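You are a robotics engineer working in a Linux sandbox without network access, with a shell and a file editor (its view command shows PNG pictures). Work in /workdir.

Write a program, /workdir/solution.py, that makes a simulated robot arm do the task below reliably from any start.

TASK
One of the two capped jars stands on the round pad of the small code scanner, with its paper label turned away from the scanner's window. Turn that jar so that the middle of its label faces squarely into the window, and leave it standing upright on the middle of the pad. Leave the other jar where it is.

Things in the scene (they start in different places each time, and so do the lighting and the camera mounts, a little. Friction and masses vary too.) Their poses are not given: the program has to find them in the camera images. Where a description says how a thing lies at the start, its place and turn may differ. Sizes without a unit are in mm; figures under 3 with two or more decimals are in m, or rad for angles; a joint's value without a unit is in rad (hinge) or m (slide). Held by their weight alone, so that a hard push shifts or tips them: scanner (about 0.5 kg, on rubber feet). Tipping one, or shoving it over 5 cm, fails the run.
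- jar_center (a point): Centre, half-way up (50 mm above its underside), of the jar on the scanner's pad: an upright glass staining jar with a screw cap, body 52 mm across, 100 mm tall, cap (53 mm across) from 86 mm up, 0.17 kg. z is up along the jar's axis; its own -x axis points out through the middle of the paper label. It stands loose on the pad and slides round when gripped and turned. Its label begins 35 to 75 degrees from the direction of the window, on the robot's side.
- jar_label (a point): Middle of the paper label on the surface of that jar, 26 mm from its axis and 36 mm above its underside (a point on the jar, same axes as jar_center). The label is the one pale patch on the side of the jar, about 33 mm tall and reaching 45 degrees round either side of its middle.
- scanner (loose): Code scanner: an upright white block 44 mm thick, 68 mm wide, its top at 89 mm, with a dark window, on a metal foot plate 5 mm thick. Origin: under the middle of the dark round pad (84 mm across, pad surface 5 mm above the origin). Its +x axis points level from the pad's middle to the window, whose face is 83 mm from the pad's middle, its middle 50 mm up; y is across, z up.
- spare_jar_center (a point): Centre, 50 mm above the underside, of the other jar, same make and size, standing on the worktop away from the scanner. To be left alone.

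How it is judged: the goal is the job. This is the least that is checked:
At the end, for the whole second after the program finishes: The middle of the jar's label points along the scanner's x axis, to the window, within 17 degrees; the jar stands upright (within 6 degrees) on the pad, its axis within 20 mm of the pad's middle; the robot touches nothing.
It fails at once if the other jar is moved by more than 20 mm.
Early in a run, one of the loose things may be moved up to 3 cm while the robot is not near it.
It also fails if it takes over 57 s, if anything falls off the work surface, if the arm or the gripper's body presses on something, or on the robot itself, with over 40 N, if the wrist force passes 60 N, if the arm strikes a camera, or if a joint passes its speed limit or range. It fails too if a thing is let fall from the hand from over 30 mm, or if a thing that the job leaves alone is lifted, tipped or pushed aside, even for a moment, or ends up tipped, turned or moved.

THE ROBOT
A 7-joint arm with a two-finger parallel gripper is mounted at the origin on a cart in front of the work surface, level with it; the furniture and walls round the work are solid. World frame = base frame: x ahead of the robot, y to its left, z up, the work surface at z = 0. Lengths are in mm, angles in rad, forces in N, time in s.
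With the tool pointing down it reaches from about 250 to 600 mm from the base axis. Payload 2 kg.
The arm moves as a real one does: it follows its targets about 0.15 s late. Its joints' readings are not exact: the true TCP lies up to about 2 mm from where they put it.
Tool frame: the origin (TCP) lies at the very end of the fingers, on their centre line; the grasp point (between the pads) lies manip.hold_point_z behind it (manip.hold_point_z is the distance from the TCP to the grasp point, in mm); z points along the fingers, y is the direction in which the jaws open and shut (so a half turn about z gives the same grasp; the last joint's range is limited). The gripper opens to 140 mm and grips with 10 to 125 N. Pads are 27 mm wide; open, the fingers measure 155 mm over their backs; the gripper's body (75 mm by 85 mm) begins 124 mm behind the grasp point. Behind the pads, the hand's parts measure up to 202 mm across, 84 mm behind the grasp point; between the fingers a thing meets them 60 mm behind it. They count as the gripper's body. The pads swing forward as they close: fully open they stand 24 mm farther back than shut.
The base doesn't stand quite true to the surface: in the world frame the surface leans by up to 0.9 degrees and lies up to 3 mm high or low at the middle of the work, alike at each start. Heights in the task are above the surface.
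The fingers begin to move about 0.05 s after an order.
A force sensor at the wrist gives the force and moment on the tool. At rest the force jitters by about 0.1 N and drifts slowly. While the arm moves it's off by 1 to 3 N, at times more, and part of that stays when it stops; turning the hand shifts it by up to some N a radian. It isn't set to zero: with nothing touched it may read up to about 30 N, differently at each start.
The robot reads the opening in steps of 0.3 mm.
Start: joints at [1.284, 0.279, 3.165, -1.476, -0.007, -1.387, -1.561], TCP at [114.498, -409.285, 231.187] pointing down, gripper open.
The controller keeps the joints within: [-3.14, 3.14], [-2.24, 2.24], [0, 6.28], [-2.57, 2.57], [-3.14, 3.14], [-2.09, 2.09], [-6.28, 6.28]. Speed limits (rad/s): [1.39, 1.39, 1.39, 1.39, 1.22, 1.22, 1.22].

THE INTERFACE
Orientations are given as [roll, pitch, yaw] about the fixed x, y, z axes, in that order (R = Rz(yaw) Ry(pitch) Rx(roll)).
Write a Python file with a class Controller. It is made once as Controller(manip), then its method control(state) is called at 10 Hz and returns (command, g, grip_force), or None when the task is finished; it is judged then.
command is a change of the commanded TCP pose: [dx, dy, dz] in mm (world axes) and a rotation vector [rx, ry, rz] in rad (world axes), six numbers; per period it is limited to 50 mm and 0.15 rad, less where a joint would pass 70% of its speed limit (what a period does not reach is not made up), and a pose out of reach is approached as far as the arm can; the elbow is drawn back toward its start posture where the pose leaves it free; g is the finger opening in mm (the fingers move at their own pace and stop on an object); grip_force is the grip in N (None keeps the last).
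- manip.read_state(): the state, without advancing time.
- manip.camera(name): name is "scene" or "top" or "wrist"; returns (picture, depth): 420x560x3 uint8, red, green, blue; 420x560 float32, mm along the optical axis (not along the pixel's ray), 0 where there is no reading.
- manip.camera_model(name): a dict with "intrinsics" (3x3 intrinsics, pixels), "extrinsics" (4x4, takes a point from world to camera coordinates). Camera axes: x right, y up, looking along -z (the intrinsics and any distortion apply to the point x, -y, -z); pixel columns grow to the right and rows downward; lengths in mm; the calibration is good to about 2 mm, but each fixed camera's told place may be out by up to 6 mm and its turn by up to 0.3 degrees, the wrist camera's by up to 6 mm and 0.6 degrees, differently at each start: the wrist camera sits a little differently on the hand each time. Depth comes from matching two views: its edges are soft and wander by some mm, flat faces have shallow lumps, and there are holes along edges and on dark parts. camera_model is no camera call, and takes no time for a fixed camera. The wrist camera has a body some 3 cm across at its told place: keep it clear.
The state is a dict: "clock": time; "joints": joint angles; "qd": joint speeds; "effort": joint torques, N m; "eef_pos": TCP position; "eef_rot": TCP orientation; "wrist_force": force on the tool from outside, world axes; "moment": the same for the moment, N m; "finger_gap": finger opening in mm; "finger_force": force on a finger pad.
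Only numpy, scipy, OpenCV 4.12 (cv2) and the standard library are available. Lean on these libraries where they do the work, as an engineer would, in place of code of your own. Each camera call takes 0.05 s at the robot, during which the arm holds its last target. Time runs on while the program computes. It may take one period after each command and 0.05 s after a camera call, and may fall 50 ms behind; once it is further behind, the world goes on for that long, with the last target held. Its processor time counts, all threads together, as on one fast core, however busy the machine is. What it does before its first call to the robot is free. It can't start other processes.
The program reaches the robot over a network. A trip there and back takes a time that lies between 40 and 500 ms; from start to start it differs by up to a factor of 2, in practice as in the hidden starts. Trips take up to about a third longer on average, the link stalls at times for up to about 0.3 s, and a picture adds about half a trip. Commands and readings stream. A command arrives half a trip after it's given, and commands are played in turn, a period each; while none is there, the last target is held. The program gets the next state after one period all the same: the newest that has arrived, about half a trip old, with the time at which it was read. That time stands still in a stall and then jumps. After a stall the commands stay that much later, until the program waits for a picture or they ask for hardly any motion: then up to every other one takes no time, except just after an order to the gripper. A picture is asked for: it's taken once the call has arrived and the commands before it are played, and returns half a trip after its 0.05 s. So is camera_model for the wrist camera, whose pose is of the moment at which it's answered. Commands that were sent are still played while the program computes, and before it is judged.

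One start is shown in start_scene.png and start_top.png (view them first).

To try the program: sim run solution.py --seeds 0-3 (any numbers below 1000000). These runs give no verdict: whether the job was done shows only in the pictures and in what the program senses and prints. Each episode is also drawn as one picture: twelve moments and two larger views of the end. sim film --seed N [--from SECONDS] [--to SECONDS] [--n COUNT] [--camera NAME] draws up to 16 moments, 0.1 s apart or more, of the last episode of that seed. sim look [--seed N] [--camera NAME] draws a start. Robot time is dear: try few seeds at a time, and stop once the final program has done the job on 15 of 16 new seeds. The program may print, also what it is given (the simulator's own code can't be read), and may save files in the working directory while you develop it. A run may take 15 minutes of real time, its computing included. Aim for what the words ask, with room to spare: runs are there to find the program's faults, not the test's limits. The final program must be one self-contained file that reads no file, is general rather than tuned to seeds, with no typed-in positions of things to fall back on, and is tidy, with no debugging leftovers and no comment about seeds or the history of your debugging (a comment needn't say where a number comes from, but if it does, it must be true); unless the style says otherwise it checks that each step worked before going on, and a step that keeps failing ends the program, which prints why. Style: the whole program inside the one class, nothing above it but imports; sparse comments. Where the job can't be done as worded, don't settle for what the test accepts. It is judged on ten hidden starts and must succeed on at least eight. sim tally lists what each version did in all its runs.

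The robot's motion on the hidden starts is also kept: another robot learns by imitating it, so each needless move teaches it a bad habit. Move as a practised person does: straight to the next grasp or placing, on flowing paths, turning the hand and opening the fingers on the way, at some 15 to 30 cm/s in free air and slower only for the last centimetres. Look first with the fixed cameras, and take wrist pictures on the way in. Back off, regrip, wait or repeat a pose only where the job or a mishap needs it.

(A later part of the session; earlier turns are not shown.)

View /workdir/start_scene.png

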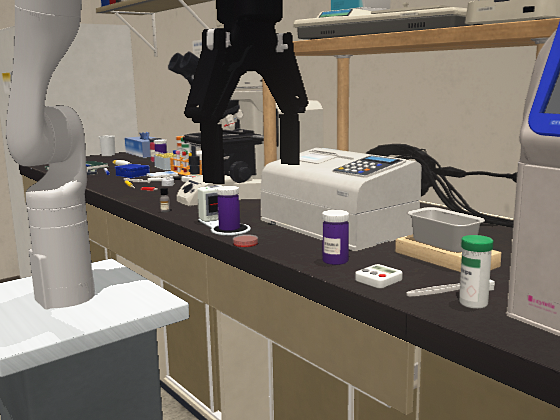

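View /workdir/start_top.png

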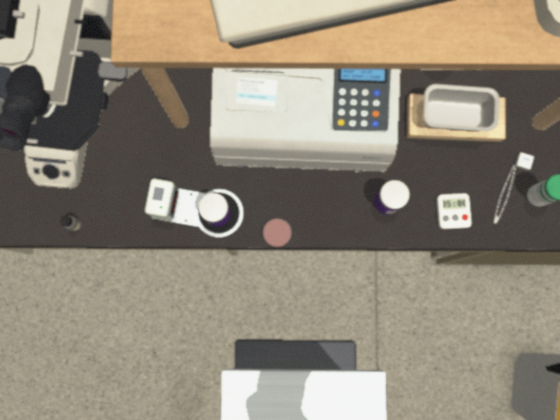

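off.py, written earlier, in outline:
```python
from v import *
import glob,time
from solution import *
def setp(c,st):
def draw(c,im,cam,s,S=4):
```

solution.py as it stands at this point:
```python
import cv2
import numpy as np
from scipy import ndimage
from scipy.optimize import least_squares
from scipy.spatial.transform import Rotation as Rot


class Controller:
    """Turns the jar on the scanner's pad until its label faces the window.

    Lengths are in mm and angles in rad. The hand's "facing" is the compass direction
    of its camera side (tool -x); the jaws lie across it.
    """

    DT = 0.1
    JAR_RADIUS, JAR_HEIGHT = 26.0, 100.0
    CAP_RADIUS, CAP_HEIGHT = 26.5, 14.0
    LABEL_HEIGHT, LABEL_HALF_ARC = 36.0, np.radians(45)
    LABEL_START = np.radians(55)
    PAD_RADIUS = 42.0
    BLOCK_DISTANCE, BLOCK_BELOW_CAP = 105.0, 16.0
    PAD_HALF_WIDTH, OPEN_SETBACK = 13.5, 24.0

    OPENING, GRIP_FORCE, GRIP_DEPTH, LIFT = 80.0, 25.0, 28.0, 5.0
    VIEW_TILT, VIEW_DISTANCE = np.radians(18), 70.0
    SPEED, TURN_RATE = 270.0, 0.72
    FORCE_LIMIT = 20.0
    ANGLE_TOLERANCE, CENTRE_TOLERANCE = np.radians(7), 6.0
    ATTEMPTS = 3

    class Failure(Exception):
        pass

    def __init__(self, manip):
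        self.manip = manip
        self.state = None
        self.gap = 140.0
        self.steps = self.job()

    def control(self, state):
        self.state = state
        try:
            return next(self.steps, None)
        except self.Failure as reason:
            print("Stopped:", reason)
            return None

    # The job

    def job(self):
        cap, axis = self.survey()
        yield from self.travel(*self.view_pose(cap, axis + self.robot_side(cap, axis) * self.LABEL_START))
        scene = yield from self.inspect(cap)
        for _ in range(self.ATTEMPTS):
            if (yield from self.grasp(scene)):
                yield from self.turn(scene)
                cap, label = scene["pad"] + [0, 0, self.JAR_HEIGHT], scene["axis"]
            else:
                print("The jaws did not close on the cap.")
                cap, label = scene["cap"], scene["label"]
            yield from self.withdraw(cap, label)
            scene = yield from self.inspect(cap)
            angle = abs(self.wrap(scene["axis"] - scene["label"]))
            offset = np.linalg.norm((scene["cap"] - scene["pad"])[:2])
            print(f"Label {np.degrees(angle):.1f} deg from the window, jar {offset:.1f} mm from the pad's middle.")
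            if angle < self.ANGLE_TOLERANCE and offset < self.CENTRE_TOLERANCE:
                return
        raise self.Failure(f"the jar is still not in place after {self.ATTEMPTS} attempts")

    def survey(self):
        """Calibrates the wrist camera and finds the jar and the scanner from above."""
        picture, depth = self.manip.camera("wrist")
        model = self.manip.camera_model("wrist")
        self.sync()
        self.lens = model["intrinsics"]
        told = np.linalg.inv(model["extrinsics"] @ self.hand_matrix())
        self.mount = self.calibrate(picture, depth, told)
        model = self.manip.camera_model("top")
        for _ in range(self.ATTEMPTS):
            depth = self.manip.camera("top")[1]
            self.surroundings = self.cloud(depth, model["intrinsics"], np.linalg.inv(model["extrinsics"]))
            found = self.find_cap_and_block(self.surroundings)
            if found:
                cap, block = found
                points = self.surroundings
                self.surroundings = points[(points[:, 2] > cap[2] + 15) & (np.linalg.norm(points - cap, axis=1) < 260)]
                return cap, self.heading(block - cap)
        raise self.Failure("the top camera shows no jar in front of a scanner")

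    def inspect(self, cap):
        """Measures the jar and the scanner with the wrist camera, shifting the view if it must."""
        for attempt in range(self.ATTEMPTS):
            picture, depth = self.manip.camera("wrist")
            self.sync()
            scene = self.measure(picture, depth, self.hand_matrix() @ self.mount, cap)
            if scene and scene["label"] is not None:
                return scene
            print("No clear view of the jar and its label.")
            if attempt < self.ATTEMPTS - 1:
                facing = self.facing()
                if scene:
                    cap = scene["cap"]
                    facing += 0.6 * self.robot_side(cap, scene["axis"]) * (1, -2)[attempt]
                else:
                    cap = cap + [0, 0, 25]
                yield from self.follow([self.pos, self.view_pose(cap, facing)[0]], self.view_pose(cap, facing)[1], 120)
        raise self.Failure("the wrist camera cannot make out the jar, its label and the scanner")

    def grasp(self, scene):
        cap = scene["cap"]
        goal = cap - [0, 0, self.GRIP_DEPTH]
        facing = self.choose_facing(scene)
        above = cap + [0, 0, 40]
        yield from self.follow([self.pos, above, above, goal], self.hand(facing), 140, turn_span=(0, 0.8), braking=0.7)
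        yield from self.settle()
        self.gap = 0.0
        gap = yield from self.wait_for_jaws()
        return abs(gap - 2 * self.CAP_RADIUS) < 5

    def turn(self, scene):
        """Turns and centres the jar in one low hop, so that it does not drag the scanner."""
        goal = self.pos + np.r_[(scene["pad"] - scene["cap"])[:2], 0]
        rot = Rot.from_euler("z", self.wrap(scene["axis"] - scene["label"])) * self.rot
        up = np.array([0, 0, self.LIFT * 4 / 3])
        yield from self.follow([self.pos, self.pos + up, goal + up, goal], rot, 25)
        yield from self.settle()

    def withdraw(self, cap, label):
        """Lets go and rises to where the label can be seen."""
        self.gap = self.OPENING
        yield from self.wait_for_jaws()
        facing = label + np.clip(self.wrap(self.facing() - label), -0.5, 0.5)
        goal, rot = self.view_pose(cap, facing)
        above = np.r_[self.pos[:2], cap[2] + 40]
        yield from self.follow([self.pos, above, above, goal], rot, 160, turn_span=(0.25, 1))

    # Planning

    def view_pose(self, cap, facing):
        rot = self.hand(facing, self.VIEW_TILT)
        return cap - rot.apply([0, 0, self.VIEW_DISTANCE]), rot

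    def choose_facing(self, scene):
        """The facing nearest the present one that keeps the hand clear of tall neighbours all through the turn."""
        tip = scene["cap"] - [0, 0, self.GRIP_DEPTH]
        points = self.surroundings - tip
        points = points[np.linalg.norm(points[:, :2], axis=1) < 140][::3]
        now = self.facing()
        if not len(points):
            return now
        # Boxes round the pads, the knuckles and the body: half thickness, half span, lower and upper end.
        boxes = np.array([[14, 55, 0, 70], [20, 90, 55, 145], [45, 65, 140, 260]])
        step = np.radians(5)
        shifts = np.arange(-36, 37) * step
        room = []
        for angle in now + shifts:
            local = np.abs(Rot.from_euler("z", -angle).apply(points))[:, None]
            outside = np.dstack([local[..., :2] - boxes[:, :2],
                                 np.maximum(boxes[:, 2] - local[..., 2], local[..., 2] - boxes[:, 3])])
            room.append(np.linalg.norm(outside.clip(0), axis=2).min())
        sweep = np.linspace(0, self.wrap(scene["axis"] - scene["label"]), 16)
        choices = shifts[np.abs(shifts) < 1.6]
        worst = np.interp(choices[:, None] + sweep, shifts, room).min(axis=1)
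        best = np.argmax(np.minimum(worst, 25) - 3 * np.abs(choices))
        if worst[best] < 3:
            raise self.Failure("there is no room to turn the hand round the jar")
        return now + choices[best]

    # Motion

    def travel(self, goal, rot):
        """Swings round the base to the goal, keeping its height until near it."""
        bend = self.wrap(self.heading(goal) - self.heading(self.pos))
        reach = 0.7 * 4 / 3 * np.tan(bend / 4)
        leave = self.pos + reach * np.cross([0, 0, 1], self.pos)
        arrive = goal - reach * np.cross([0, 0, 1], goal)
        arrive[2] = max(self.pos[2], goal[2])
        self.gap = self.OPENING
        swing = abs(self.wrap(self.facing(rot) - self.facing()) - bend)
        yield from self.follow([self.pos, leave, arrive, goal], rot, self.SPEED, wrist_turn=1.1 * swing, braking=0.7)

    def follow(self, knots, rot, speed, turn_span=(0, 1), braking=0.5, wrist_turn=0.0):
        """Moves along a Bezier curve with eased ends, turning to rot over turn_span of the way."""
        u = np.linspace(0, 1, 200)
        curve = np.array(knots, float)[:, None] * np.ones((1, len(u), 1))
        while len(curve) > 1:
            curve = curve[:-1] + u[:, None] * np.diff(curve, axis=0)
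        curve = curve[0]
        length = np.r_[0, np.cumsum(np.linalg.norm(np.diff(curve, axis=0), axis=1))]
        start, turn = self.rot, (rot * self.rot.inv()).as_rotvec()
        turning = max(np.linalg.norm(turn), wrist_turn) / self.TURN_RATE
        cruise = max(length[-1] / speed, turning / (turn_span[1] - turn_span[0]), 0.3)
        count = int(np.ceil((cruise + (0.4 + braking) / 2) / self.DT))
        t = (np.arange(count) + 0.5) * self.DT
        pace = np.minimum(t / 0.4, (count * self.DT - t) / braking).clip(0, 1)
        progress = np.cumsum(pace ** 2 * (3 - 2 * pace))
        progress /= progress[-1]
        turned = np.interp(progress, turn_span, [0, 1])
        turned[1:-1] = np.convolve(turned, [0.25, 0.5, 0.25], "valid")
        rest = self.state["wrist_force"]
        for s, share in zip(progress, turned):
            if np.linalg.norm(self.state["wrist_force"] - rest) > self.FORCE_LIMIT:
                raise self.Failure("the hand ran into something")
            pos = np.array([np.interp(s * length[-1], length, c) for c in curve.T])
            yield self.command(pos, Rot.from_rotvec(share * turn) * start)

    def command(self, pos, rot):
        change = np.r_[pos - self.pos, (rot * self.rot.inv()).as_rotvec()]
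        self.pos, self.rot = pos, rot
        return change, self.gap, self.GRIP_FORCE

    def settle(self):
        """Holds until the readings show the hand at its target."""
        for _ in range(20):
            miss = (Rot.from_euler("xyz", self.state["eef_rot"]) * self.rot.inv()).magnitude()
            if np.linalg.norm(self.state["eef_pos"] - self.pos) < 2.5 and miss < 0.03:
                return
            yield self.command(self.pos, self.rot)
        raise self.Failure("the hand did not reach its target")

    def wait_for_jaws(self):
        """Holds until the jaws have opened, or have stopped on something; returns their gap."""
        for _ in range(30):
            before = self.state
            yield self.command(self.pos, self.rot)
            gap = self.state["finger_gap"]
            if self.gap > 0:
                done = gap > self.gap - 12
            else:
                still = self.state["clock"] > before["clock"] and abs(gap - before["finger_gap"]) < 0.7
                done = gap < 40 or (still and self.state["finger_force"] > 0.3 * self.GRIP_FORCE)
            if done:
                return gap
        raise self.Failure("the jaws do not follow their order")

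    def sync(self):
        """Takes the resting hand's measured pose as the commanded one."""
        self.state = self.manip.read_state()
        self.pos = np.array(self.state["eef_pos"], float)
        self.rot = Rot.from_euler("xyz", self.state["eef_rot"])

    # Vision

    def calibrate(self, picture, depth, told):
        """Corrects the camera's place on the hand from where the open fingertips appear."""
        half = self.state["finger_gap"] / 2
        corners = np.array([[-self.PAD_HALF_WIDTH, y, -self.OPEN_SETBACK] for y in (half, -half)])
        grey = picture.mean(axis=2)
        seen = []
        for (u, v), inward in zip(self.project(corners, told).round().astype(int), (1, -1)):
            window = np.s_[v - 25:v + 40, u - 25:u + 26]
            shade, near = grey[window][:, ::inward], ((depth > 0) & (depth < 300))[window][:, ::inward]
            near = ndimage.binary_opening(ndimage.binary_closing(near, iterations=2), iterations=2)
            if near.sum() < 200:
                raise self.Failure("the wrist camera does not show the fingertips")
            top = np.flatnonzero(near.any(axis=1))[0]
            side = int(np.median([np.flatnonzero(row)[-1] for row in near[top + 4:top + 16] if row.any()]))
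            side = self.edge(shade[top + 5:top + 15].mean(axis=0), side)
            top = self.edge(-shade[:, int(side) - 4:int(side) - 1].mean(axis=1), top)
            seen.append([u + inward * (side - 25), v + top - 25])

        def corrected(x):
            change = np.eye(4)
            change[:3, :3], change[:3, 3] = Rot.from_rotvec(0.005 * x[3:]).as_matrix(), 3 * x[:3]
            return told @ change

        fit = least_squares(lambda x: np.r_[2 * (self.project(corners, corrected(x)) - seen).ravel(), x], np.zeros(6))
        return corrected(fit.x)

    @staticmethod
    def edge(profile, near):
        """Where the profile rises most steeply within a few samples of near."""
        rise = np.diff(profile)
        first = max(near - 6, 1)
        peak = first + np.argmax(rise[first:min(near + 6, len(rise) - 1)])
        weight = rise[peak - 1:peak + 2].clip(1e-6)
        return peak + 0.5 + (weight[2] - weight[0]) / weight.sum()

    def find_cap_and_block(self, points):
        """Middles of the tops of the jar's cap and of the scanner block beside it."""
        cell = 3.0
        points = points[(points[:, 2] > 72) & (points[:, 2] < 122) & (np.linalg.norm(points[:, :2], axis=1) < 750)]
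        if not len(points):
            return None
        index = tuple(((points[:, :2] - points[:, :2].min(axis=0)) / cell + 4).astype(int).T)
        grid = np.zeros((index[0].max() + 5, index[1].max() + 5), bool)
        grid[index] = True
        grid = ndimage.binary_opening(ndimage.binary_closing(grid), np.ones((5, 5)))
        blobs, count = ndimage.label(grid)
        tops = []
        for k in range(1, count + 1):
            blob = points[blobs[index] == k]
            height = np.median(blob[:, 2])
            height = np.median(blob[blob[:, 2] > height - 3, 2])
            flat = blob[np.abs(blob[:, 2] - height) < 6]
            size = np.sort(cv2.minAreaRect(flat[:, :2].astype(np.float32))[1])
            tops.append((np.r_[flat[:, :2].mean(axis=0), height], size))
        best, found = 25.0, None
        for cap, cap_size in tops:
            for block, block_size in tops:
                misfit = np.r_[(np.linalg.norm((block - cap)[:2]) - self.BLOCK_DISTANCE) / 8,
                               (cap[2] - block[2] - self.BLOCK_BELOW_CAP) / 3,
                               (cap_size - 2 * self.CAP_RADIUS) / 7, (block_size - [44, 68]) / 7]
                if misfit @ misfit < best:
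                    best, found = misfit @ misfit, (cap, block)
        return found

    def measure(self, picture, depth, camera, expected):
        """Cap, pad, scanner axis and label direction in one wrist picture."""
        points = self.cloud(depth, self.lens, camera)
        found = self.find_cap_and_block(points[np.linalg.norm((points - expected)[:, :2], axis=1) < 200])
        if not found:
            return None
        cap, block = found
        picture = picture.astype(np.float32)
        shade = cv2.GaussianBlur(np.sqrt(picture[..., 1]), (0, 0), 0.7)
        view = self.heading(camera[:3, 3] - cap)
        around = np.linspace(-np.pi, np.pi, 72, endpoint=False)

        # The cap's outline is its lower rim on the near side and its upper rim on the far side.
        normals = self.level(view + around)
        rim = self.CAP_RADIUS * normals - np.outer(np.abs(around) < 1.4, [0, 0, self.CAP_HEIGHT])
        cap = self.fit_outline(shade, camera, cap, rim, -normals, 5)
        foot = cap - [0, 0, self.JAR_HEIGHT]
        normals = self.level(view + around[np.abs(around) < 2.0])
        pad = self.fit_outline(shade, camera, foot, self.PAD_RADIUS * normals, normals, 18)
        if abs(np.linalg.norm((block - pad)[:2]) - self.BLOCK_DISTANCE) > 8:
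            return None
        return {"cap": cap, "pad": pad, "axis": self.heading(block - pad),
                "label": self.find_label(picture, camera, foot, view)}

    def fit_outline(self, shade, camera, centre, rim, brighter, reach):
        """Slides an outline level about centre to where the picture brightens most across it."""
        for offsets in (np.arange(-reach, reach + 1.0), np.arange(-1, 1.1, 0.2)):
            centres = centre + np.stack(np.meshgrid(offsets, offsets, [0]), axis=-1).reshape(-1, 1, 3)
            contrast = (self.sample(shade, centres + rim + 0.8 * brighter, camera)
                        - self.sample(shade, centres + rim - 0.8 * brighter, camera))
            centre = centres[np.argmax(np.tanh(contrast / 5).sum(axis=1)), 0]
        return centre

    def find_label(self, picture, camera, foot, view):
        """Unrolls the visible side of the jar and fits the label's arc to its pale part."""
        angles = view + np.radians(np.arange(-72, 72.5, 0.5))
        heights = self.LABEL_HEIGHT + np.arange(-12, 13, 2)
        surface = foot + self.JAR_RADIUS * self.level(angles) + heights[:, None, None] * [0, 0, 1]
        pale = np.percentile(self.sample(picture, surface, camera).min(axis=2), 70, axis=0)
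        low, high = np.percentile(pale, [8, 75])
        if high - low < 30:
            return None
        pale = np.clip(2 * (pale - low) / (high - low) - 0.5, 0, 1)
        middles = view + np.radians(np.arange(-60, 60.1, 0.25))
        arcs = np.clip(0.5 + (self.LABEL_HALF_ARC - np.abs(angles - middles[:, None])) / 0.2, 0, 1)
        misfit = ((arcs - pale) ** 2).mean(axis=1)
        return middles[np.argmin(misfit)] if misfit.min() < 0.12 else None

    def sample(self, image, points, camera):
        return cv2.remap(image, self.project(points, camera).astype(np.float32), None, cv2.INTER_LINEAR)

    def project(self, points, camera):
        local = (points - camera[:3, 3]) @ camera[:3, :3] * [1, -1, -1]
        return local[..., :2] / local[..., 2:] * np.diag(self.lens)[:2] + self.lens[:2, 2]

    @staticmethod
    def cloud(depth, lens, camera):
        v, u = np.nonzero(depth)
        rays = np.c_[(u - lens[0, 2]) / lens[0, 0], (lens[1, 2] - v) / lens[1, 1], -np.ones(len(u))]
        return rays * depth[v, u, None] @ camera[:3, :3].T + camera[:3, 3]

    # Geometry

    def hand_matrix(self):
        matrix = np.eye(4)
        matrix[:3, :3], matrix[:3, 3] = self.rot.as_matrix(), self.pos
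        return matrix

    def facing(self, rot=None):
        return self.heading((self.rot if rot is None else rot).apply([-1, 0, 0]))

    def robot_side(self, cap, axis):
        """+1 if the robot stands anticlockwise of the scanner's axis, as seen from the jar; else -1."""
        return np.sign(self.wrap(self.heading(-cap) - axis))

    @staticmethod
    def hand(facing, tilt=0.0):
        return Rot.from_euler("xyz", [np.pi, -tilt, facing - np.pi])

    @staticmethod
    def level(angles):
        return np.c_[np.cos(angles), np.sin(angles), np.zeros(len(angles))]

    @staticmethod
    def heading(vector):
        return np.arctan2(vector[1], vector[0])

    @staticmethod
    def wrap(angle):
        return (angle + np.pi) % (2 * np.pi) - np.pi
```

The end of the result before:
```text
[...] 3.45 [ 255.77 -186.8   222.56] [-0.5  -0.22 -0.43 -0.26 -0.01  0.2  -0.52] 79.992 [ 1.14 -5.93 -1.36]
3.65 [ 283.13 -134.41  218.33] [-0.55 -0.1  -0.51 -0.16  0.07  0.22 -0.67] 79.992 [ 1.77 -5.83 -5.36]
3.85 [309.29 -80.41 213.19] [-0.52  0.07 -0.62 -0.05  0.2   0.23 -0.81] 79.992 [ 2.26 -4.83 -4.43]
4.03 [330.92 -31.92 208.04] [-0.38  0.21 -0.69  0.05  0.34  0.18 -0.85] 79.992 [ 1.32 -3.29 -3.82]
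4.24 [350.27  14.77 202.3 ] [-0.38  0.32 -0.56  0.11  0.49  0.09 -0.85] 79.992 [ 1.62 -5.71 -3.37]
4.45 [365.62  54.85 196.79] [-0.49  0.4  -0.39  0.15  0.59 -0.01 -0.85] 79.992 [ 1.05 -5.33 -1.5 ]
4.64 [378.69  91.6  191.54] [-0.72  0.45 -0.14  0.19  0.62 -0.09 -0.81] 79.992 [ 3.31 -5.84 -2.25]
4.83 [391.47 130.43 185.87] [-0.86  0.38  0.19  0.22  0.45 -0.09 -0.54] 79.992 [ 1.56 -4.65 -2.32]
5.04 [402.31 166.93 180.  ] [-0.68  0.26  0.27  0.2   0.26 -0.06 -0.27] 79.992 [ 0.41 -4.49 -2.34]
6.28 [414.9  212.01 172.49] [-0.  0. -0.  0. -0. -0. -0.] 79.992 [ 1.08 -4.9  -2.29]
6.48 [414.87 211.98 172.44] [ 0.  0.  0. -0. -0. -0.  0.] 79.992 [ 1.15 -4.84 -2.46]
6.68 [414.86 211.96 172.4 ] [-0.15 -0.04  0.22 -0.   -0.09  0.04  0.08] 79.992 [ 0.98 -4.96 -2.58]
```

```bash
cd /workdir; python3 - <<'E'
s=open('solution.py').read()
s=s.replace('''        swing = abs(self.wrap(self.facing(rot) - self.facing()) - bend)
''','').replace(' wrist_turn=1.1 * swing,','').replace(', wrist_turn=0.0','').replace('max(np.linalg.norm(turn), wrist_turn)','np.linalg.norm(turn)')
s=s.replace('''        for attempt in range(self.ATTEMPTS):
            picture''','''        for attempt in range(self.ATTEMPTS):
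            for _ in range(2):  # the arm trails its target
                yield self.command(self.pos, self.rot)
            picture''')
s=s.replace('''    def facing(self, rot=None):
        return self.heading((self.rot if rot is None else rot).apply([-1, 0, 0]))''','''    def facing(self):
        return self.heading(self.rot.apply([-1, 0, 0]))''')
open('solution.py','w').write(s)
E
cat > tail.txt <<'E'


import pickle
Base=Controller
class Controller(Base):
    def __init__(s,m):
        super().__init__(m); s.d={'log':[],'looks':[]}; np.set_printoptions(precision=1,suppress=True)
    def control(s,st):
        r=super().control(st)
        s.d['log'].append((st,s.pos.copy(),s.facing(),s.gap))
        if r is None: pickle.dump(s.d,open('data/r%s.pkl'%s.name,'wb')); print('saved',s.name)
        return r
    def survey(s):
        r=super().survey(); s.name='%d_%d'%(r[0][0],r[0][1]); print('top',r[0],round(np.degrees(r[1]),1)); s.d['lens']=s.lens; return r
    def sync(s):
        p=getattr(s,'pos',None); super().sync()
        if p is not None: print('sync miss',s.pos-p)
    def measure(s,pic,dep,cam,e):
        r=super().measure(pic,dep,cam,e); s.d['looks'].append((pic,dep,cam,e,r))
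        if r: print('t',round(s.state['clock'],1),'cap',r['cap'],'pad',r['pad'],np.degrees([r['axis'],r['label'] or np.nan]))
        return r
    def choose_facing(s,sc):
        f=super().choose_facing(sc); print('facing',np.degrees([s.facing(),f])); return f
E
cat > show.py <<'E'
from off import *
import sys
W=[]
for n in sys.argv[1:]:
    d=pickle.load(open(f'data/r{n}.pkl','rb'));c=Controller(None);c.lens=d['lens']
    for pic,dep,cam,e,r in d['looks']:
        W.append(draw(c,pic,cam,r,2 if len(sys.argv)>3 else 4) if r else None)
W=[w if w is not None else 0*W[0] for w in W]
k=4 if len(sys.argv)>3 else 2
while len(W)%k: W.append(0*W[0])
cv2.imwrite('a.png',np.vstack([np.hstack(W[i:i+k]) for i in range(0,len(W),k)]))
E
cat solution.py tail.txt > dbg.py; sim run dbg.py --seeds 0-1
```

```text
seed 0: ran (10.88 s)
  peaks (forces smoothed over 0.04 s; joint_speed as a share of its limit): {'wrist_N': 1.37, 'joint_speed': 0.7}
  printed:
    top [460.2 119.1 103.4] 74.0
    sync miss [ 0.   0.1 -0. ]
    t 4.7 cap [457.8 117.9 103. ] pad [459.8 113.9   3. ] [ 77.  141.3]
    facing [129. 194.]
    Stopped: the hand did not reach its target
    saved 460_119
seed 1: ran (14.52 s)
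  peaks (forces smoothed over 0.04 s; joint_speed as a share of its limit): {'wrist_N': 2.3, 'joint_speed': 0.54}
  printed:
    top [450.1 239.8 102.3] 105.5
    sync miss [-0.  0.  0.]
    t 5.9 cap [457.7 232.3 103.4] pad [456.9 233.7   3.4] [106.8 155.3]
    facing [160.5 160.5]
    sync miss [ 0.  0. -0.]
    t 13.0 cap [457.4 232.9 103.3] pad [457.  232.3   3.3] [104.7 107.6]
    Label 2.9 deg from the window, jar 0.7 mm from the pad's middle.
    saved 450_239
seed 0 drawn, picture: /workdir/pics/film_12_0.png
seed 1 drawn, picture: /workdir/pics/film_12_1.png
2 run
```

```bash
cd /workdir; cat > lg.py <<'E'
import pickle,numpy as np,sys
np.set_printoptions(precision=2,suppress=True,linewidth=200)
d=pickle.load(open(f'data/r{sys.argv[1]}.pkl','rb'))
for s,p,f,g in d['log'][int(sys.argv[2]):]: print('%5.2f'%s['clock'],p.round(1),'%.0f'%np.degrees(f),g,'|',s['eef_pos'].round(1),'%.1f'%(np.degrees(s['eef_rot'][2])+180),s['qd'][[0,2,4,6]],'%.1f %.1f'%(s['finger_gap'],s['finger_force']),s['wrist_force'].round(1))
E
python3 lg.py 460_119 30 | head -40; python3 lg.py 450_239 36; python3 show.py 450_239
```

View /workdir/pics/film_12_1.png

View /workdir/a.png

```text
 3.98 [446.6 135.9 170. ] 129 80.0 | [454.1  90.5 183.5] 127.3 [-0.64  0.08  0.17 -0.5 ] 80.0 0.0 [  1.6   7.8 -11.7]
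 4.09 [446.6 135.9 170. ] 129 80.0 | [451.9 110.8 177.9] 128.1 [-0.51  0.1   0.1  -0.36] 80.0 0.0 [  3.    6.9 -12.5]
 4.19 [446.6 135.9 170. ] 129 80.0 | [449.5 123.8 173.9] 128.6 [-0.37  0.12  0.05 -0.22] 80.0 0.0 [  3.3   6.5 -12.7]
 4.30 [446.7 135.8 169.8] 129 80.0 | [447.5 132.1 171.2] 128.9 [-0.24  0.14 -0.01 -0.09] 80.0 0.0 [  2.7   7.2 -12.5]
 4.83 [447.2 135.  168.6] 131 80.0 | [446.6 135.9 170. ] 129.0 [-0.    0.01 -0.    0.  ] 80.0 0.0 [  2.4   6.9 -12.9]
 4.92 [448.3 133.3 165.9] 134 80.0 | [446.6 135.9 170. ] 129.0 [ 0.  0. -0.  0.] 80.0 0.0 [  2.5   6.8 -12.9]
 5.03 [449.8 130.8 162.2] 137 80.0 | [446.6 135.9 170. ] 129.0 [-0.    0.01 -0.    0.  ] 80.0 0.0 [  2.4   6.9 -12.9]
 5.13 [451.3 128.4 158.3] 141 80.0 | [446.6 135.9 169.9] 129.1 [-0.04  0.08 -0.04  0.07] 80.0 0.0 [  2.1   6.8 -13.1]
 5.22 [452.8 126.  154.2] 145 80.0 | [446.7 135.6 169.5] 129.7 [ 0.01  0.07 -0.07  0.27] 80.0 0.0 [  2.9   6.4 -12.6]
 5.33 [454.1 123.9 150. ] 149 80.0 | [447.4 134.9 168.1] 131.4 [ 0.1   0.04 -0.11  0.52] 80.0 0.0 [  2.3   7.2 -13.5]
 5.42 [455.2 122.2 145.5] 153 80.0 | [448.4 133.3 165.5] 134.1 [ 0.25 -0.07 -0.11  0.72] 80.0 0.0 [  1.8   7.4 -13. ]
 5.53 [456.  120.8 140.9] 157 80.0 | [449.8 131.  162.1] 137.5 [ 0.32 -0.13 -0.12  0.82] 80.0 0.0 [  1.9   6.6 -11.6]
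 5.62 [456.6 119.9 136.1] 161 80.0 | [451.1 128.8 158.7] 140.8 [ 0.33 -0.14 -0.12  0.84] 80.0 0.0 [  1.4   7.5 -12.2]
 5.72 [457.  119.2 131.3] 165 80.0 | [452.5 126.4 154.7] 144.8 [ 0.33 -0.15 -0.12  0.85] 80.0 0.0 [  2.7   5.7 -11.6]
 5.83 [457.3 118.8 126.4] 169 80.0 | [453.7 124.4 150.8] 148.4 [ 0.33 -0.16 -0.12  0.85] 80.0 0.0 [  2.    5.8 -12.1]
 5.93 [457.5 118.5 121.5] 173 80.0 | [454.8 122.7 146.3] 152.4 [ 0.32 -0.17 -0.12  0.85] 80.0 0.0 [  2.7   6.9 -11.3]
 6.03 [457.6 118.3 116.6] 177 80.0 | [455.5 121.5 142.3] 155.8 [ 0.32 -0.18 -0.12  0.85] 80.0 0.0 [  1.3   7.  -11.4]
 6.12 [457.7 118.1 111.7] -179 80.0 | [456.  120.6 137.8] 159.6 [ 0.31 -0.18 -0.11  0.85] 80.0 0.0 [  0.8   6.8 -12.2]
 6.22 [457.8 118.  106.8] -175 80.0 | [456.4 120.  133. ] 163.5 [ 0.3  -0.19 -0.1   0.85] 80.0 0.0 [  0.1   4.8 -11.9]
 6.32 [457.8 118.  101.9] -171 80.0 | [456.7 119.5 128.6] 167.0 [ 0.29 -0.2  -0.08  0.84] 80.0 0.0 [ -0.4   5.2 -11.3]
 6.43 [457.8 118.   97. ] -168 80.0 | [456.9 119.1 122.9] 171.6 [ 0.27 -0.2  -0.06  0.82] 80.0 0.0 [ -0.3   5.7 -12.7]
 6.53 [457.8 117.9  92.1] -166 80.0 | [457.  119.  118.4] 175.2 [ 0.26 -0.2  -0.04  0.8 ] 80.0 0.0 [ -0.4   4.5 -12.3]
 6.62 [457.8 117.9  87.3] -166 80.0 | [457.2 118.7 113.9] 178.7 [ 0.24 -0.2  -0.03  0.78] 80.0 0.0 [  0.2   5.9 -12.1]
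 6.72 [457.8 117.9  83. ] -166 80.0 | [457.2 118.7 109.1] 182.6 [ 0.16 -0.1  -0.06  0.81] 80.0 0.0 [  1.3   4.7 -11. ]
 6.83 [457.8 117.9  79.5] -166 80.0 | [457.3 118.6 103.7] 186.7 [ 0.08 -0.02 -0.08  0.75] 80.0 0.0 [  1.2   4.7 -11.7]
 6.92 [457.8 117.9  77.1] -166 80.0 | [457.4 118.5  98.8] 189.7 [ 0.01  0.06 -0.08  0.53] 80.0 0.0 [ -0.7   5.4 -10.8]
 7.03 [457.8 117.9  75.6] -166 80.0 | [457.5 118.5  93.9] 191.4 [-0.06  0.13 -0.07  0.26] 80.0 0.0 [  0.4   4.4 -11.8]
 7.12 [457.8 117.9  75.1] -166 80.0 | [457.4 118.5  89.2] 192.0 [-0.1   0.17 -0.07  0.12] 80.0 0.0 [ -0.2   5.3 -11.1]
 7.22 [457.8 117.9  75. ] -166 80.0 | [457.3 118.6  85.3] 192.2 [-0.11  0.17 -0.07  0.08] 80.0 0.0 [ -0.    5.5 -12.1]
 7.33 [457.8 117.9  75. ] -166 80.0 | [457.3 118.6  81.6] 192.2 [-0.1   0.16 -0.08  0.07] 80.0 0.0 [  0.8   5.1 -12. ]
 7.42 [457.8 117.9  75. ] -166 80.0 | [457.2 118.6  79.1] 192.2 [-0.1   0.15 -0.08  0.07] 80.0 0.0 [ -0.2   5.1 -12. ]
 7.53 [457.8 117.9  75. ] -166 80.0 | [457.2 118.6  77.6] 192.2 [-0.09  0.14 -0.08  0.07] 80.0 0.0 [  0.5   5.1 -12. ]
 7.62 [457.8 117.9  75. ] -166 80.0 | [457.2 118.7  77.1] 192.3 [-0.09  0.14 -0.08  0.07] 80.0 0.0 [  0.3   5.  -12. ]
 7.72 [457.8 117.9  75. ] -166 80.0 | [457.2 118.7  76.9] 192.3 [-0.08  0.13 -0.08  0.07] 80.0 0.0 [  0.3   5.  -12. ]
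 7.82 [457.8 117.9  75. ] -166 80.0 | [457.2 118.7  76.9] 192.3 [-0.08  0.13 -0.08  0.07] 80.0 0.0 [  0.5   5.3 -11.9]
 7.92 [457.8 117.9  75. ] -166 80.0 | [457.3 118.6  76.9] 192.3 [-0.08  0.12 -0.08  0.07] 80.0 0.0 [  0.5   5.2 -11.8]
 8.03 [457.8 117.9  75. ] -166 80.0 | [457.3 118.7  76.9] 192.3 [-0.08  0.12 -0.07  0.07] 80.0 0.0 [  0.5   4.9 -11.9]
 8.12 [457.8 117.9  75. ] -166 80.0 | [457.3 118.7  76.9] 192.3 [-0.07  0.11 -0.07  0.06] 80.0 0.0 [  0.4   5.1 -11.9]
 8.22 [457.8 117.9  75. ] -166 80.0 | [457.3 118.6  76.9] 192.2 [-0.07  0.11 -0.07  0.06] 80.0 0.0 [  0.5   5.  -11.8]
 8.32 [457.8 117.9  75. ] -166 80.0 | [457.3 118.6  76.9] 192.2 [-0.07  0.11 -0.07  0.06] 80.0 0.0 [  0.5   4.8 -11.9]
 5.04 [429.8 247.  168.9] 160 80.0 | [449.3 198.5 182. ] 156.5 [-0.63  0.08  0.19 -0.38] 80.0 0.0 [ 0.3 -4.2 -2.4]
 5.15 [429.8 247.  168.9] 160 80.0 | [442.6 219.  176.8] 158.1 [-0.52  0.1   0.13 -0.28] 80.0 0.0 [ 1.5 -4.9 -2.1]
 5.24 [430.1 246.8 168.6] 160 80.0 | [437.3 231.8 173.4] 159.1 [-0.41  0.12  0.07 -0.19] 80.0 0.0 [ 1.6 -2.7 -4. ]
 5.98 [432.8 245.4 166.1] 160 80.0 | [429.7 247.  169. ] 160.5 [-0.  0. -0.  0.] 80.0 0.0 [ 1.2 -5.  -2.4]
 6.09 [438.6 242.4 160.8] 160 80.0 | [429.8 247.  169. ] 160.5 [-0.  0. -0.  0.] 80.0 0.0 [ 1.3 -4.9 -2.5]
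 6.19 [446.2 238.3 152.7] 160 80.0 | [429.8 247.  169. ] 160.5 [ 0.  0. -0. -0.] 80.0 0.0 [ 1.4 -4.9 -2.6]
 6.28 [452.6 235.  142.7] 160 80.0 | [429.8 247.  169. ] 160.5 [-0. -0. -0. -0.] 80.0 0.0 [ 1.3 -4.9 -2.6]
 6.39 [455.9 233.3 130.9] 160 80.0 | [429.8 247.  168.9] 160.4 [-0.04  0.06 -0.04  0.04] 80.0 0.0 [ 1.1 -4.8 -2.4]
 6.49 [457.1 232.6 118.6] 160 80.0 | [430.2 246.8 168.3] 160.5 [ 0.02  0.1  -0.15  0.2 ] 80.0 0.0 [ 0.8 -5.  -2.8]
 6.59 [457.6 232.4 106.5] 160 80.0 | [432.4 245.8 166.1] 160.5 [ 0.16  0.1  -0.28  0.41] 80.0 0.0 [ 0.3 -4.4 -2.4]
 6.68 [457.7 232.3  95.6] 160 80.0 | [436.8 243.7 162. ] 160.5 [ 0.29  0.09 -0.38  0.58] 80.0 0.0 [-0.6 -5.7 -2.2]
 6.78 [457.7 232.3  86.8] 160 80.0 | [442.9 240.5 155.6] 160.5 [ 0.36  0.07 -0.43  0.65] 80.0 0.0 [ 0.3 -4.3 -3. ]
 6.88 [457.7 232.3  80.6] 160 80.0 | [449.6 236.9 146.5] 160.5 [ 0.36  0.05 -0.43  0.62] 80.0 0.0 [ 2.9 -5.1 -2.1]
 6.99 [457.7 232.3  77. ] 160 80.0 | [454.8 233.9 133.6] 160.4 [ 0.3   0.02 -0.4   0.53] 80.0 0.0 [ 1.9 -5.3 -2.8]
 7.08 [457.7 232.3  75.6] 160 80.0 | [456.7 232.7 122.5] 160.4 [ 0.26  0.01 -0.36  0.46] 80.0 0.0 [ 1.7 -4.8 -2.1]
 7.18 [457.7 232.3  75.4] 160 80.0 | [457.6 232.2 110.4] 160.4 [ 0.2   0.02 -0.3   0.37] 80.0 0.0 [ 1.  -4.5 -3.9]
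 7.28 [457.7 232.3  75.4] 160 80.0 | [458.1 231.9  99.1] 160.4 [ 0.09  0.06 -0.19  0.23] 80.0 0.0 [ 2.6 -6.9 -3.8]
 7.38 [457.7 232.3  75.4] 160 80.0 | [458.1 231.7  90.3] 160.4 [ 0.    0.08 -0.1   0.11] 80.0 0.0 [ 1.5 -5.5 -3.1]
 7.48 [457.7 232.3  75.4] 160 80.0 | [457.9 231.7  82.6] 160.4 [-0.05  0.09 -0.06  0.05] 80.0 0.0 [ 2.1 -5.2 -3. ]
 7.59 [457.7 232.3  75.4] 160 80.0 | [457.7 231.9  78. ] 160.4 [-0.06  0.09 -0.05  0.04] 80.0 0.0 [ 1.6 -5.1 -3.5]
 7.69 [457.7 232.3  75.4] 160 0.0 | [457.6 232.1  75.9] 160.4 [-0.05  0.09 -0.05  0.04] 80.0 0.0 [ 1.9 -5.4 -3.2]
 7.79 [457.7 232.3  75.4] 160 0.0 | [457.6 232.1  75.3] 160.4 [-0.05  0.08 -0.05  0.04] 80.0 0.0 [ 1.9 -5.3 -2.8]
 7.88 [457.7 232.3  75.4] 160 0.0 | [457.7 232.2  75.3] 160.4 [-0.05  0.08 -0.05  0.04] 80.0 0.0 [ 2.1 -5.  -2.8]
 7.99 [457.7 232.3  75.4] 160 0.0 | [457.7 232.2  75.3] 160.4 [-0.05  0.08 -0.05  0.04] 80.0 0.0 [ 2.2 -5.  -2.6]
 8.08 [457.7 232.3  75.4] 160 0.0 | [457.8 232.3  75.4] 160.4 [-0.04  0.07 -0.05  0.04] 80.0 0.0 [ 2.1 -5.1 -2.7]
 8.18 [457.7 232.3  75.4] 160 0.0 | [457.8 232.3  75.4] 160.4 [-0.04  0.07 -0.05  0.04] 68.1 0.0 [ 2.4 -5.  -3. ]
 8.29 [457.7 232.3  75.4] 160 0.0 | [458.  232.2  75.7] 160.4 [-0.04  0.07 -0.04  0.04] 51.7 25.1 [ 2. -5. -3.]
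 8.39 [457.7 232.3  75.4] 160 0.0 | [458.  232.1  75.6] 160.4 [-0.04  0.06 -0.04  0.03] 51.7 25.2 [ 2.1 -5.6 -2.2]
 8.48 [457.7 232.3  75.7] 159 0.0 | [458.  232.1  75.6] 160.4 [-0.04  0.06 -0.04  0.03] 51.7 25.2 [ 2.1 -5.5 -2.4]
 8.58 [457.7 232.3  76.2] 156 0.0 | [458.  232.1  75.6] 160.4 [-0.03  0.06 -0.04  0.03] 51.7 25.2 [ 2.  -5.4 -2.3]
 8.68 [457.7 232.3  77. ] 153 0.0 | [458.  232.1  75.6] 160.4 [-0.03  0.06 -0.04  0.03] 51.7 25.2 [ 2.  -5.4 -2.3]
 8.78 [457.7 232.4  77.9] 149 0.0 | [458.1 232.1  75.6] 160.4 [-0.03  0.06 -0.04  0.03] 51.7 25.2 [ 1.9 -5.5 -2.3]
 8.88 [457.6 232.5  78.7] 145 0.0 | [458.  232.1  75.6] 160.4 [-0.03  0.06 -0.04  0.02] 51.7 25.2 [ 1.9 -5.5 -2.3]
 8.99 [457.6 232.6  79.5] 141 0.0 | [458.  232.1  75.6] 160.1 [-0.05  0.08 -0.06 -0.08] 51.7 25.2 [ 1.9 -5.4 -2.8]
 9.08 [457.4 232.8  80.3] 137 0.0 | [457.8 232.2  75.7] 159.1 [-0.08  0.12 -0.08 -0.23] 51.7 25.1 [ 2.  -5.4 -3.7]
 9.18 [457.2 233.3  79.9] 133 0.0 | [457.5 232.2  75.8] 156.9 [-0.1   0.16 -0.11 -0.38] 51.7 25.1 [ 2.1 -5.1 -3.9]
 9.28 [457.1 233.5  79.1] 129 0.0 | [457.4 232.1  76.3] 153.8 [-0.12  0.19 -0.12 -0.49] 51.7 25.1 [ 2.3 -5.  -4. ]
 9.39 [457.  233.6  78.3] 126 0.0 | [457.3 232.1  77.1] 149.9 [-0.12  0.2  -0.13 -0.55] 51.7 25.1 [ 1.3 -5.5 -5.1]
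 9.47 [457.  233.6  77.4] 122 0.0 | [457.3 232.2  77.7] 146.7 [-0.12  0.19 -0.13 -0.57] 51.7 25.1 [ 1.5 -5.6 -4.6]
 9.59 [457.  233.7  76.6] 118 0.0 | [457.2 232.3  78.7] 142.2 [-0.12  0.19 -0.12 -0.58] 51.7 25.1 [ 1.6 -5.1 -3.7]
 9.68 [456.9 233.7  76. ] 115 0.0 | [457.2 232.5  79.3] 139.0 [-0.12  0.18 -0.12 -0.59] 51.7 25.1 [ 2.4 -6.  -4.5]
 9.79 [456.9 233.7  75.6] 113 0.0 | [457.  233.   79.4] 134.5 [-0.11  0.17 -0.11 -0.59] 51.7 25.1 [ 1.6 -6.8 -3. ]
 9.87 [456.9 233.7  75.4] 112 0.0 | [456.9 233.1  79. ] 131.6 [-0.11  0.17 -0.11 -0.59] 51.7 25.1 [ 2.3 -6.1 -3.9]
 9.98 [456.9 233.7  75.4] 112 0.0 | [456.7 233.4  78.1] 127.0 [-0.1   0.16 -0.1  -0.59] 51.7 25.1 [ 1.8 -5.7 -4.8]
10.08 [456.9 233.7  75.4] 112 0.0 | [456.6 233.4  77.3] 123.2 [-0.09  0.15 -0.1  -0.58] 51.7 25.1 [ 2.8 -6.4 -4.2]
10.18 [456.9 233.7  75.4] 112 0.0 | [456.6 233.4  76.5] 119.8 [-0.08  0.13 -0.09 -0.53] 51.7 25.1 [ 1.7 -5.8 -3.5]
10.27 [456.9 233.7  75.4] 112 0.0 | [456.6 233.4  75.8] 116.9 [-0.06  0.1  -0.07 -0.45] 51.7 25.1 [ 2.2 -7.  -3.4]
10.38 [456.9 233.7  75.4] 112 0.0 | [456.8 233.7  75.5] 114.1 [-0.03  0.05 -0.03 -0.28] 51.7 25.2 [ 1.6 -6.8 -2.4]
10.48 [456.9 233.7  75.4] 112 80.0 | [456.9 233.7  75.5] 112.8 [-0.01  0.01 -0.01 -0.15] 51.7 25.2 [ 1.8 -6.8 -2. ]
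10.58 [456.9 233.7  75.4] 112 80.0 | [457.  233.5  75.6] 112.2 [ 0.01 -0.01  0.01 -0.07] 51.7 25.2 [ 1.4 -6.6 -2.3]
10.69 [456.9 233.7  75.4] 112 80.0 | [457.  233.5  75.6] 112.0 [ 0.02 -0.03  0.02 -0.03] 51.7 25.2 [ 1.3 -6.8 -2.3]
10.78 [456.9 233.7  75.4] 112 80.0 | [457.  233.5  75.5] 111.9 [ 0.02 -0.03  0.02 -0.02] 51.7 25.2 [ 1.3 -6.7 -2.5]
10.88 [456.9 233.7  75.4] 112 80.0 | [457.  233.5  75.6] 111.9 [ 0.02 -0.03  0.02 -0.02] 51.7 25.2 [ 1.5 -6.8 -2.3]
10.99 [456.9 233.7  75.4] 112 80.0 | [457.  233.6  75.5] 111.9 [ 0.02 -0.03  0.02 -0.02] 63.6 0.0 [ 1.6 -6.6 -2.9]
11.08 [456.9 233.7  76. ] 112 80.0 | [457.  233.6  75.4] 111.9 [ 0.02 -0.03  0.02 -0.02] 79.7 0.0 [ 1.3 -6.4 -2.6]
11.19 [456.9 233.7  80.9] 112 80.0 | [457.  233.7  75.4] 111.9 [ 0.02 -0.03  0.02 -0.01] 80.0 0.0 [ 1.5 -6.3 -3. ]
11.28 [456.9 233.7  91.5] 112 80.0 | [457.  233.7  75.4] 111.9 [ 0.01 -0.03  0.02 -0.01] 80.0 0.0 [ 1.6 -6.5 -3. ]
11.38 [456.9 233.8 106.2] 112 80.0 | [457.  233.7  75.4] 111.9 [ 0.02 -0.03  0.02 -0.01] 80.0 0.0 [ 1.6 -6.5 -3. ]
11.48 [456.7 234.3 121.7] 112 80.0 | [457.  233.7  75.4] 111.9 [ 0.02 -0.02  0.01 -0.01] 80.0 0.0 [ 1.5 -6.5 -2.9]
11.57 [456. 236. 137.] 112 80.0 | [456.9 233.6  75.4] 111.9 [ 0.01 -0.02  0.02 -0.01] 80.0 0.0 [ 1.5 -6.5 -3.1]
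11.68 [454.1 240.8 151. ] 112 80.0 | [456.9 233.6  76.1] 111.9 [ 0.01 -0.02  0.02 -0.01] 80.0 0.0 [ 1.1 -7.  -3.8]
11.78 [451.5 247.1 161. ] 112 80.0 | [456.6 233.5  79.6] 111.9 [-0.01 -0.01  0.04 -0.04] 80.0 0.0 [ 2.  -6.3 -4.4]
11.88 [449.7 251.6 167. ] 112 80.0 | [456.7 233.2  87.5] 111.9 [-0.1   0.04  0.12 -0.13] 80.0 0.0 [ 0.6 -6.4 -2.6]
11.97 [449.  253.5 169.6] 112 80.0 | [456.9 232.8  98.3] 111.9 [-0.28  0.11  0.27 -0.31] 80.0 0.0 [ 2.2 -9.8 -2.7]
12.09 [448.9 253.8 169.9] 112 80.0 | [457.  232.9 115.3] 111.9 [-0.51  0.18  0.45 -0.52] 80.0 0.0 [ 3.  -6.7 -4.9]
12.18 [448.9 253.8 169.9] 112 80.0 | [456.6 234.4 129.3] 111.9 [-0.59  0.18  0.5  -0.57] 80.0 0.0 [ 1.1 -6.3 -1.6]
12.28 [448.9 253.8 169.9] 112 80.0 | [455.2 238.2 143.7] 111.9 [-0.58  0.15  0.45 -0.53] 80.0 0.0 [ 1.4 -6.6 -3.1]
12.38 [448.9 253.8 169.9] 112 80.0 | [453.2 243.7 154.7] 112.0 [-0.5   0.11  0.36 -0.43] 80.0 0.0 [ 0.9 -6.7 -2.5]
```

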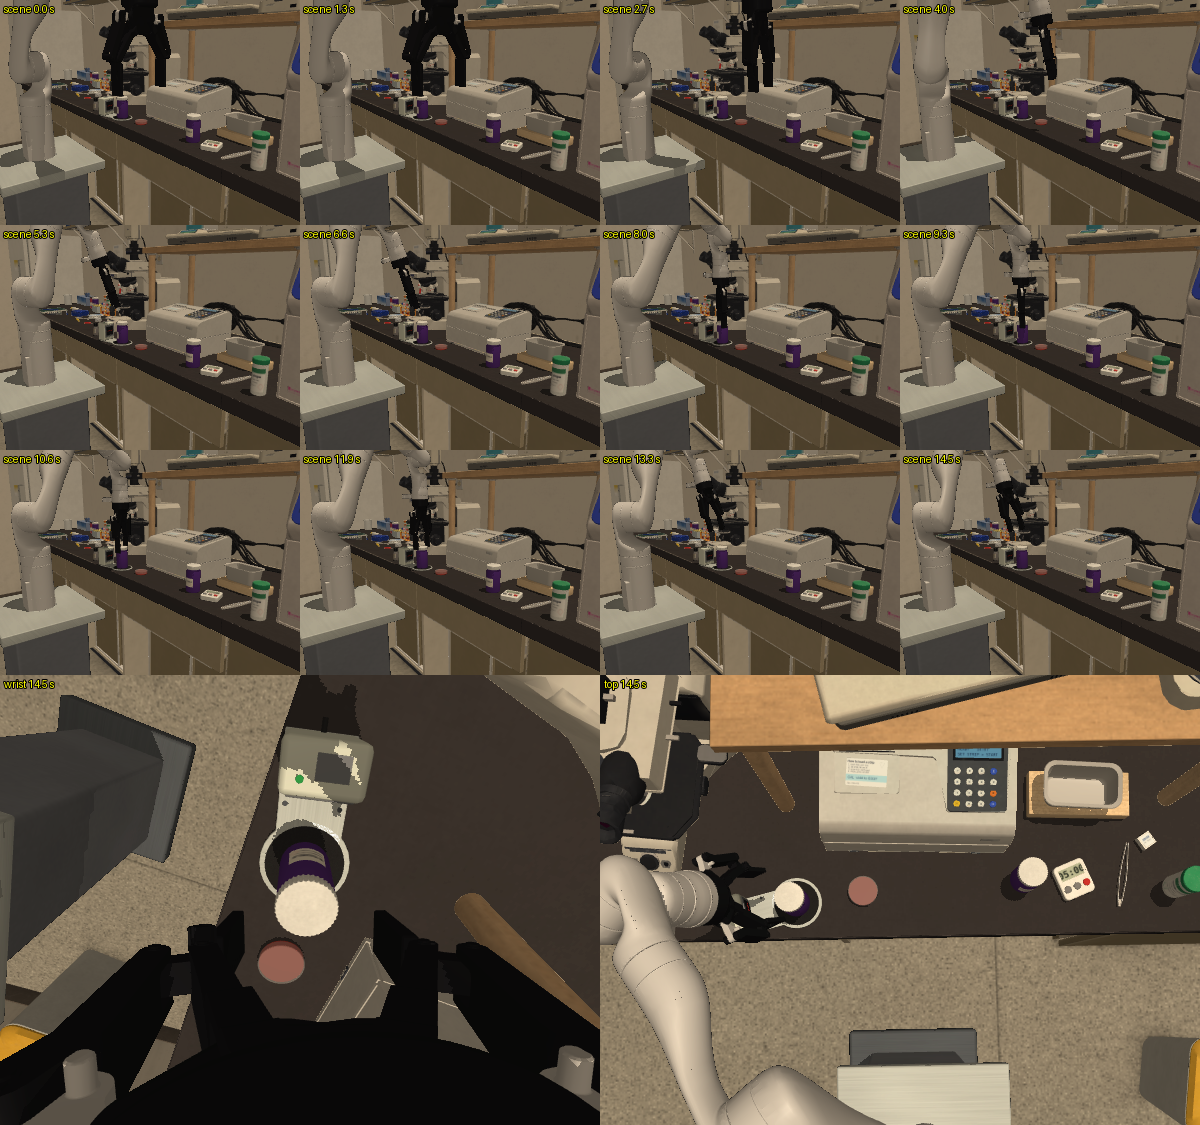

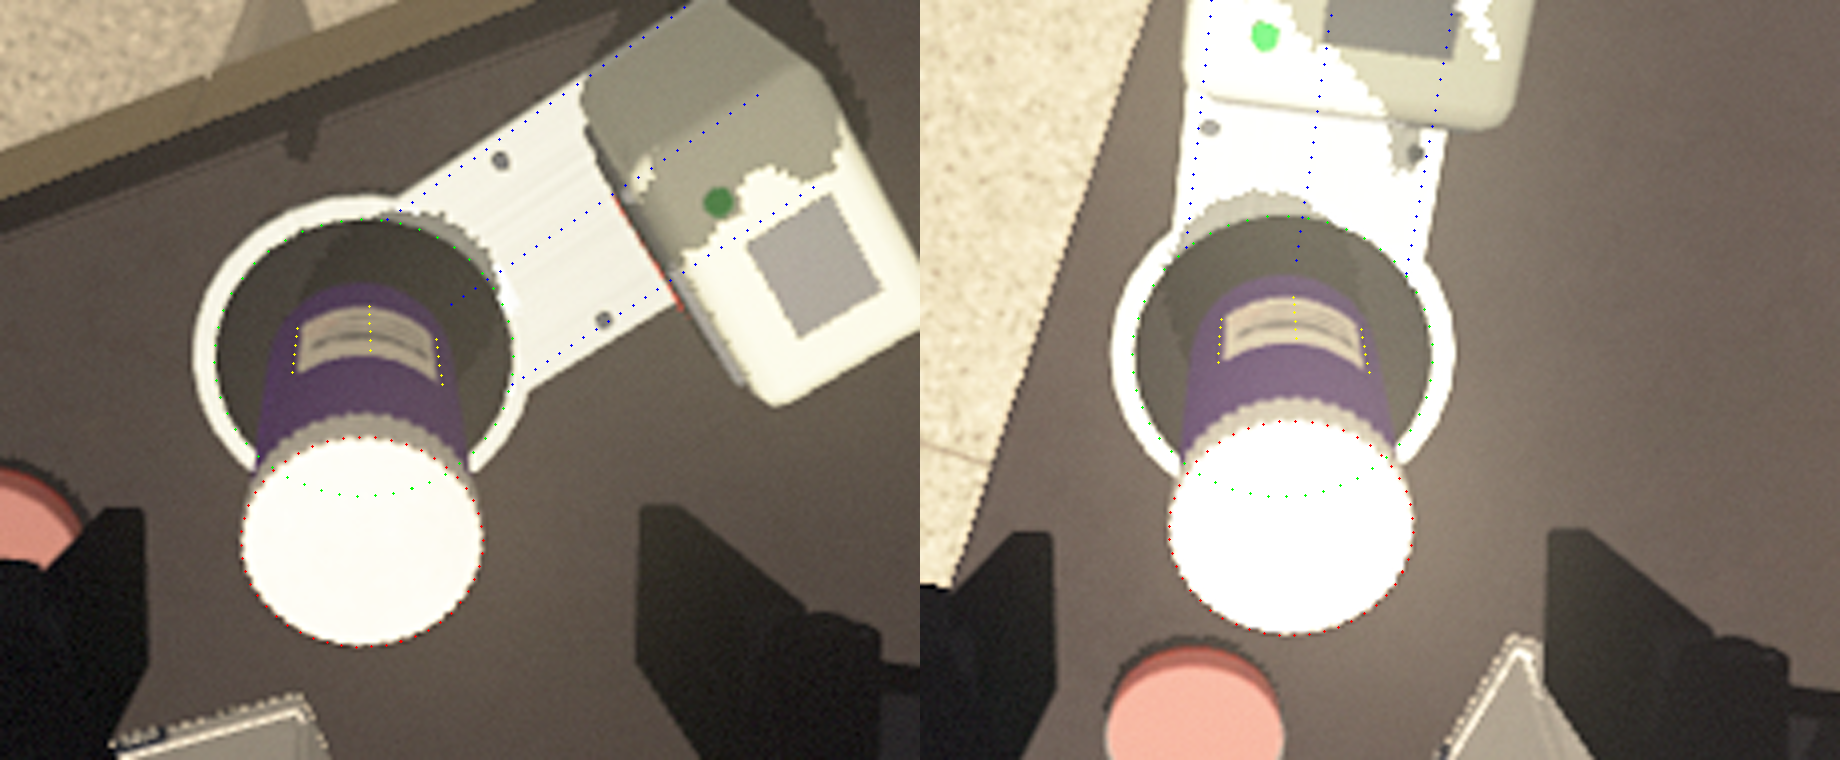

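```bash
cd /workdir; cat > geo.py <<'E'
from off import *
d=pickle.load(open('data/p459_119.pkl','rb'));c=Controller(None);setp(c,d['state']);c.lens=d['wrist_m']['intrinsics']
told=np.linalg.inv(d['wrist_m']['extrinsics']@c.hand_matrix());c.mount=c.calibrate(*d['wrist'],told)
for k in('wrist','look2'):
  P=c.cloud(d[k][1],c.lens,c.mount);P=P[(P[:,2]<5)&(abs(P[:,0])<45)]
  print(k,[(z,np.percentile(abs(q[:,1]),99).round()) for z in range(0,160,10) for q in [P[abs(P[:,2]+z+5)<5]] if len(q)>20])
A=[]
for f in glob.glob('data/g*.pkl'):
  d=pickle.load(open(f,'rb'));P=c.cloud(d['top'][1],d['top_m']['intrinsics'],np.linalg.inv(d['top_m']['extrinsics']));A.append(P)
  q=P[abs(P[:,1]-100)<40];print([(x,int(np.median(q[abs(q[:,0]-x)<4,2]))) for x in range(540,610,10) if (abs(q[:,0]-x)<4).any()])
  A.append(c.cloud(d['scene'][1],d['scene_m']['intrinsics'],np.linalg.inv(d['scene_m']['extrinsics'])))
P=np.vstack(A[0::2]);Q=np.vstack(A[1::2])
for X in (P,Q):
 print()
 for z in range(150,650,50):
  print(z,[ (int(np.percentile(q[:,0],2)) if len(q)>30 else None) for y in range(150,650,50) for q in [X[(X[:,0]>350)&(abs(X[:,2]-z)<25)&(abs(X[:,1]-y)<25)]]])
E
python3 geo.py
```

```text
wrist [(0, np.float64(173.0)), (10, np.float64(162.0)), (20, np.float64(95.0)), (30, np.float64(84.0)), (40, np.float64(101.0)), (50, np.float64(106.0)), (60, np.float64(120.0)), (70, np.float64(114.0)), (80, np.float64(109.0)), (90, np.float64(102.0)), (100, np.float64(97.0)), (110, np.float64(95.0)), (120, np.float64(89.0)), (130, np.float64(84.0)), (140, np.float64(79.0)), (150, np.float64(74.0))]
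look2 [(0, np.float64(124.0)), (10, np.float64(101.0)), (20, np.float64(111.0)), (30, np.float64(79.0)), (40, np.float64(96.0)), (50, np.float64(95.0)), (60, np.float64(91.0)), (70, np.float64(87.0)), (80, np.float64(73.0)), (90, np.float64(73.0)), (100, np.float64(75.0)), (110, np.float64(69.0)), (120, np.float64(71.0)), (130, np.float64(68.0)), (140, np.float64(64.0)), (150, np.float64(62.0))]
[(540, -3), (550, 78), (560, 133), (570, 141), (580, 145), (590, 146), (600, 148)]
[(540, -2), (550, 0), (560, 90), (570, 134), (580, 144), (590, 149), (600, 150)]
[(540, 2), (550, 5), (560, 93), (570, 141), (580, 149), (590, 153), (600, 154)]
[(540, 0), (550, 95), (560, 135), (570, 143), (580, 146), (590, 147), (600, 149)]
[(540, -2), (550, 49), (560, 132), (570, 143), (580, 147), (590, 148), (600, 149)]
[(540, -1), (550, 37), (560, 117), (570, 139), (580, 146), (590, 150), (600, 152)]

150 [560, 561, 629, None, 607, 549, 544, 548, None, None]
200 [675, None, 628, 658, 599, 552, 547, 548, None, None]
250 [None, None, 625, None, 747, 599, 535, None, None, None]
300 [None, None, 625, 647, 674, 585, 527, None, None, None]
350 [625, None, 624, 631, 650, 569, 508, None, None, None]
400 [611, 610, 611, 615, 673, 517, 510, None, None, None]
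450 [614, 614, 615, 615, None, 521, 526, None, None, None]
500 [633, None, None, None, None, None, None, None, None, None]
550 [None, None, None, None, None, None, None, None, None, None]
600 [None, None, None, None, None, None, None, None, None, None]

150 [556, 579, 630, 662, 740, 586, 615, None, None, None]
200 [1029, 631, 631, 652, 584, 573, 613, 543, 555, 573]
250 [1029, 633, 631, 651, 810, 597, 618, 627, 534, None]
300 [1030, 629, 630, 654, 685, 614, 632, 717, 811, None]
350 [1031, 885, 634, 660, 618, 628, 714, 780, 1014, 818]
400 [661, 741, 818, 839, 633, 486, 500, 508, 519, 579]
450 [371, 403, None, None, None, None, None, None, None, None]
500 [633, None, None, None, None, None, None, None, None, 993]
550 [863, 859, 861, None, None, None, 831, 1010, 1008, 1010]
600 [None, None, None, None, None, None, None, None, 1031, 1020]
```

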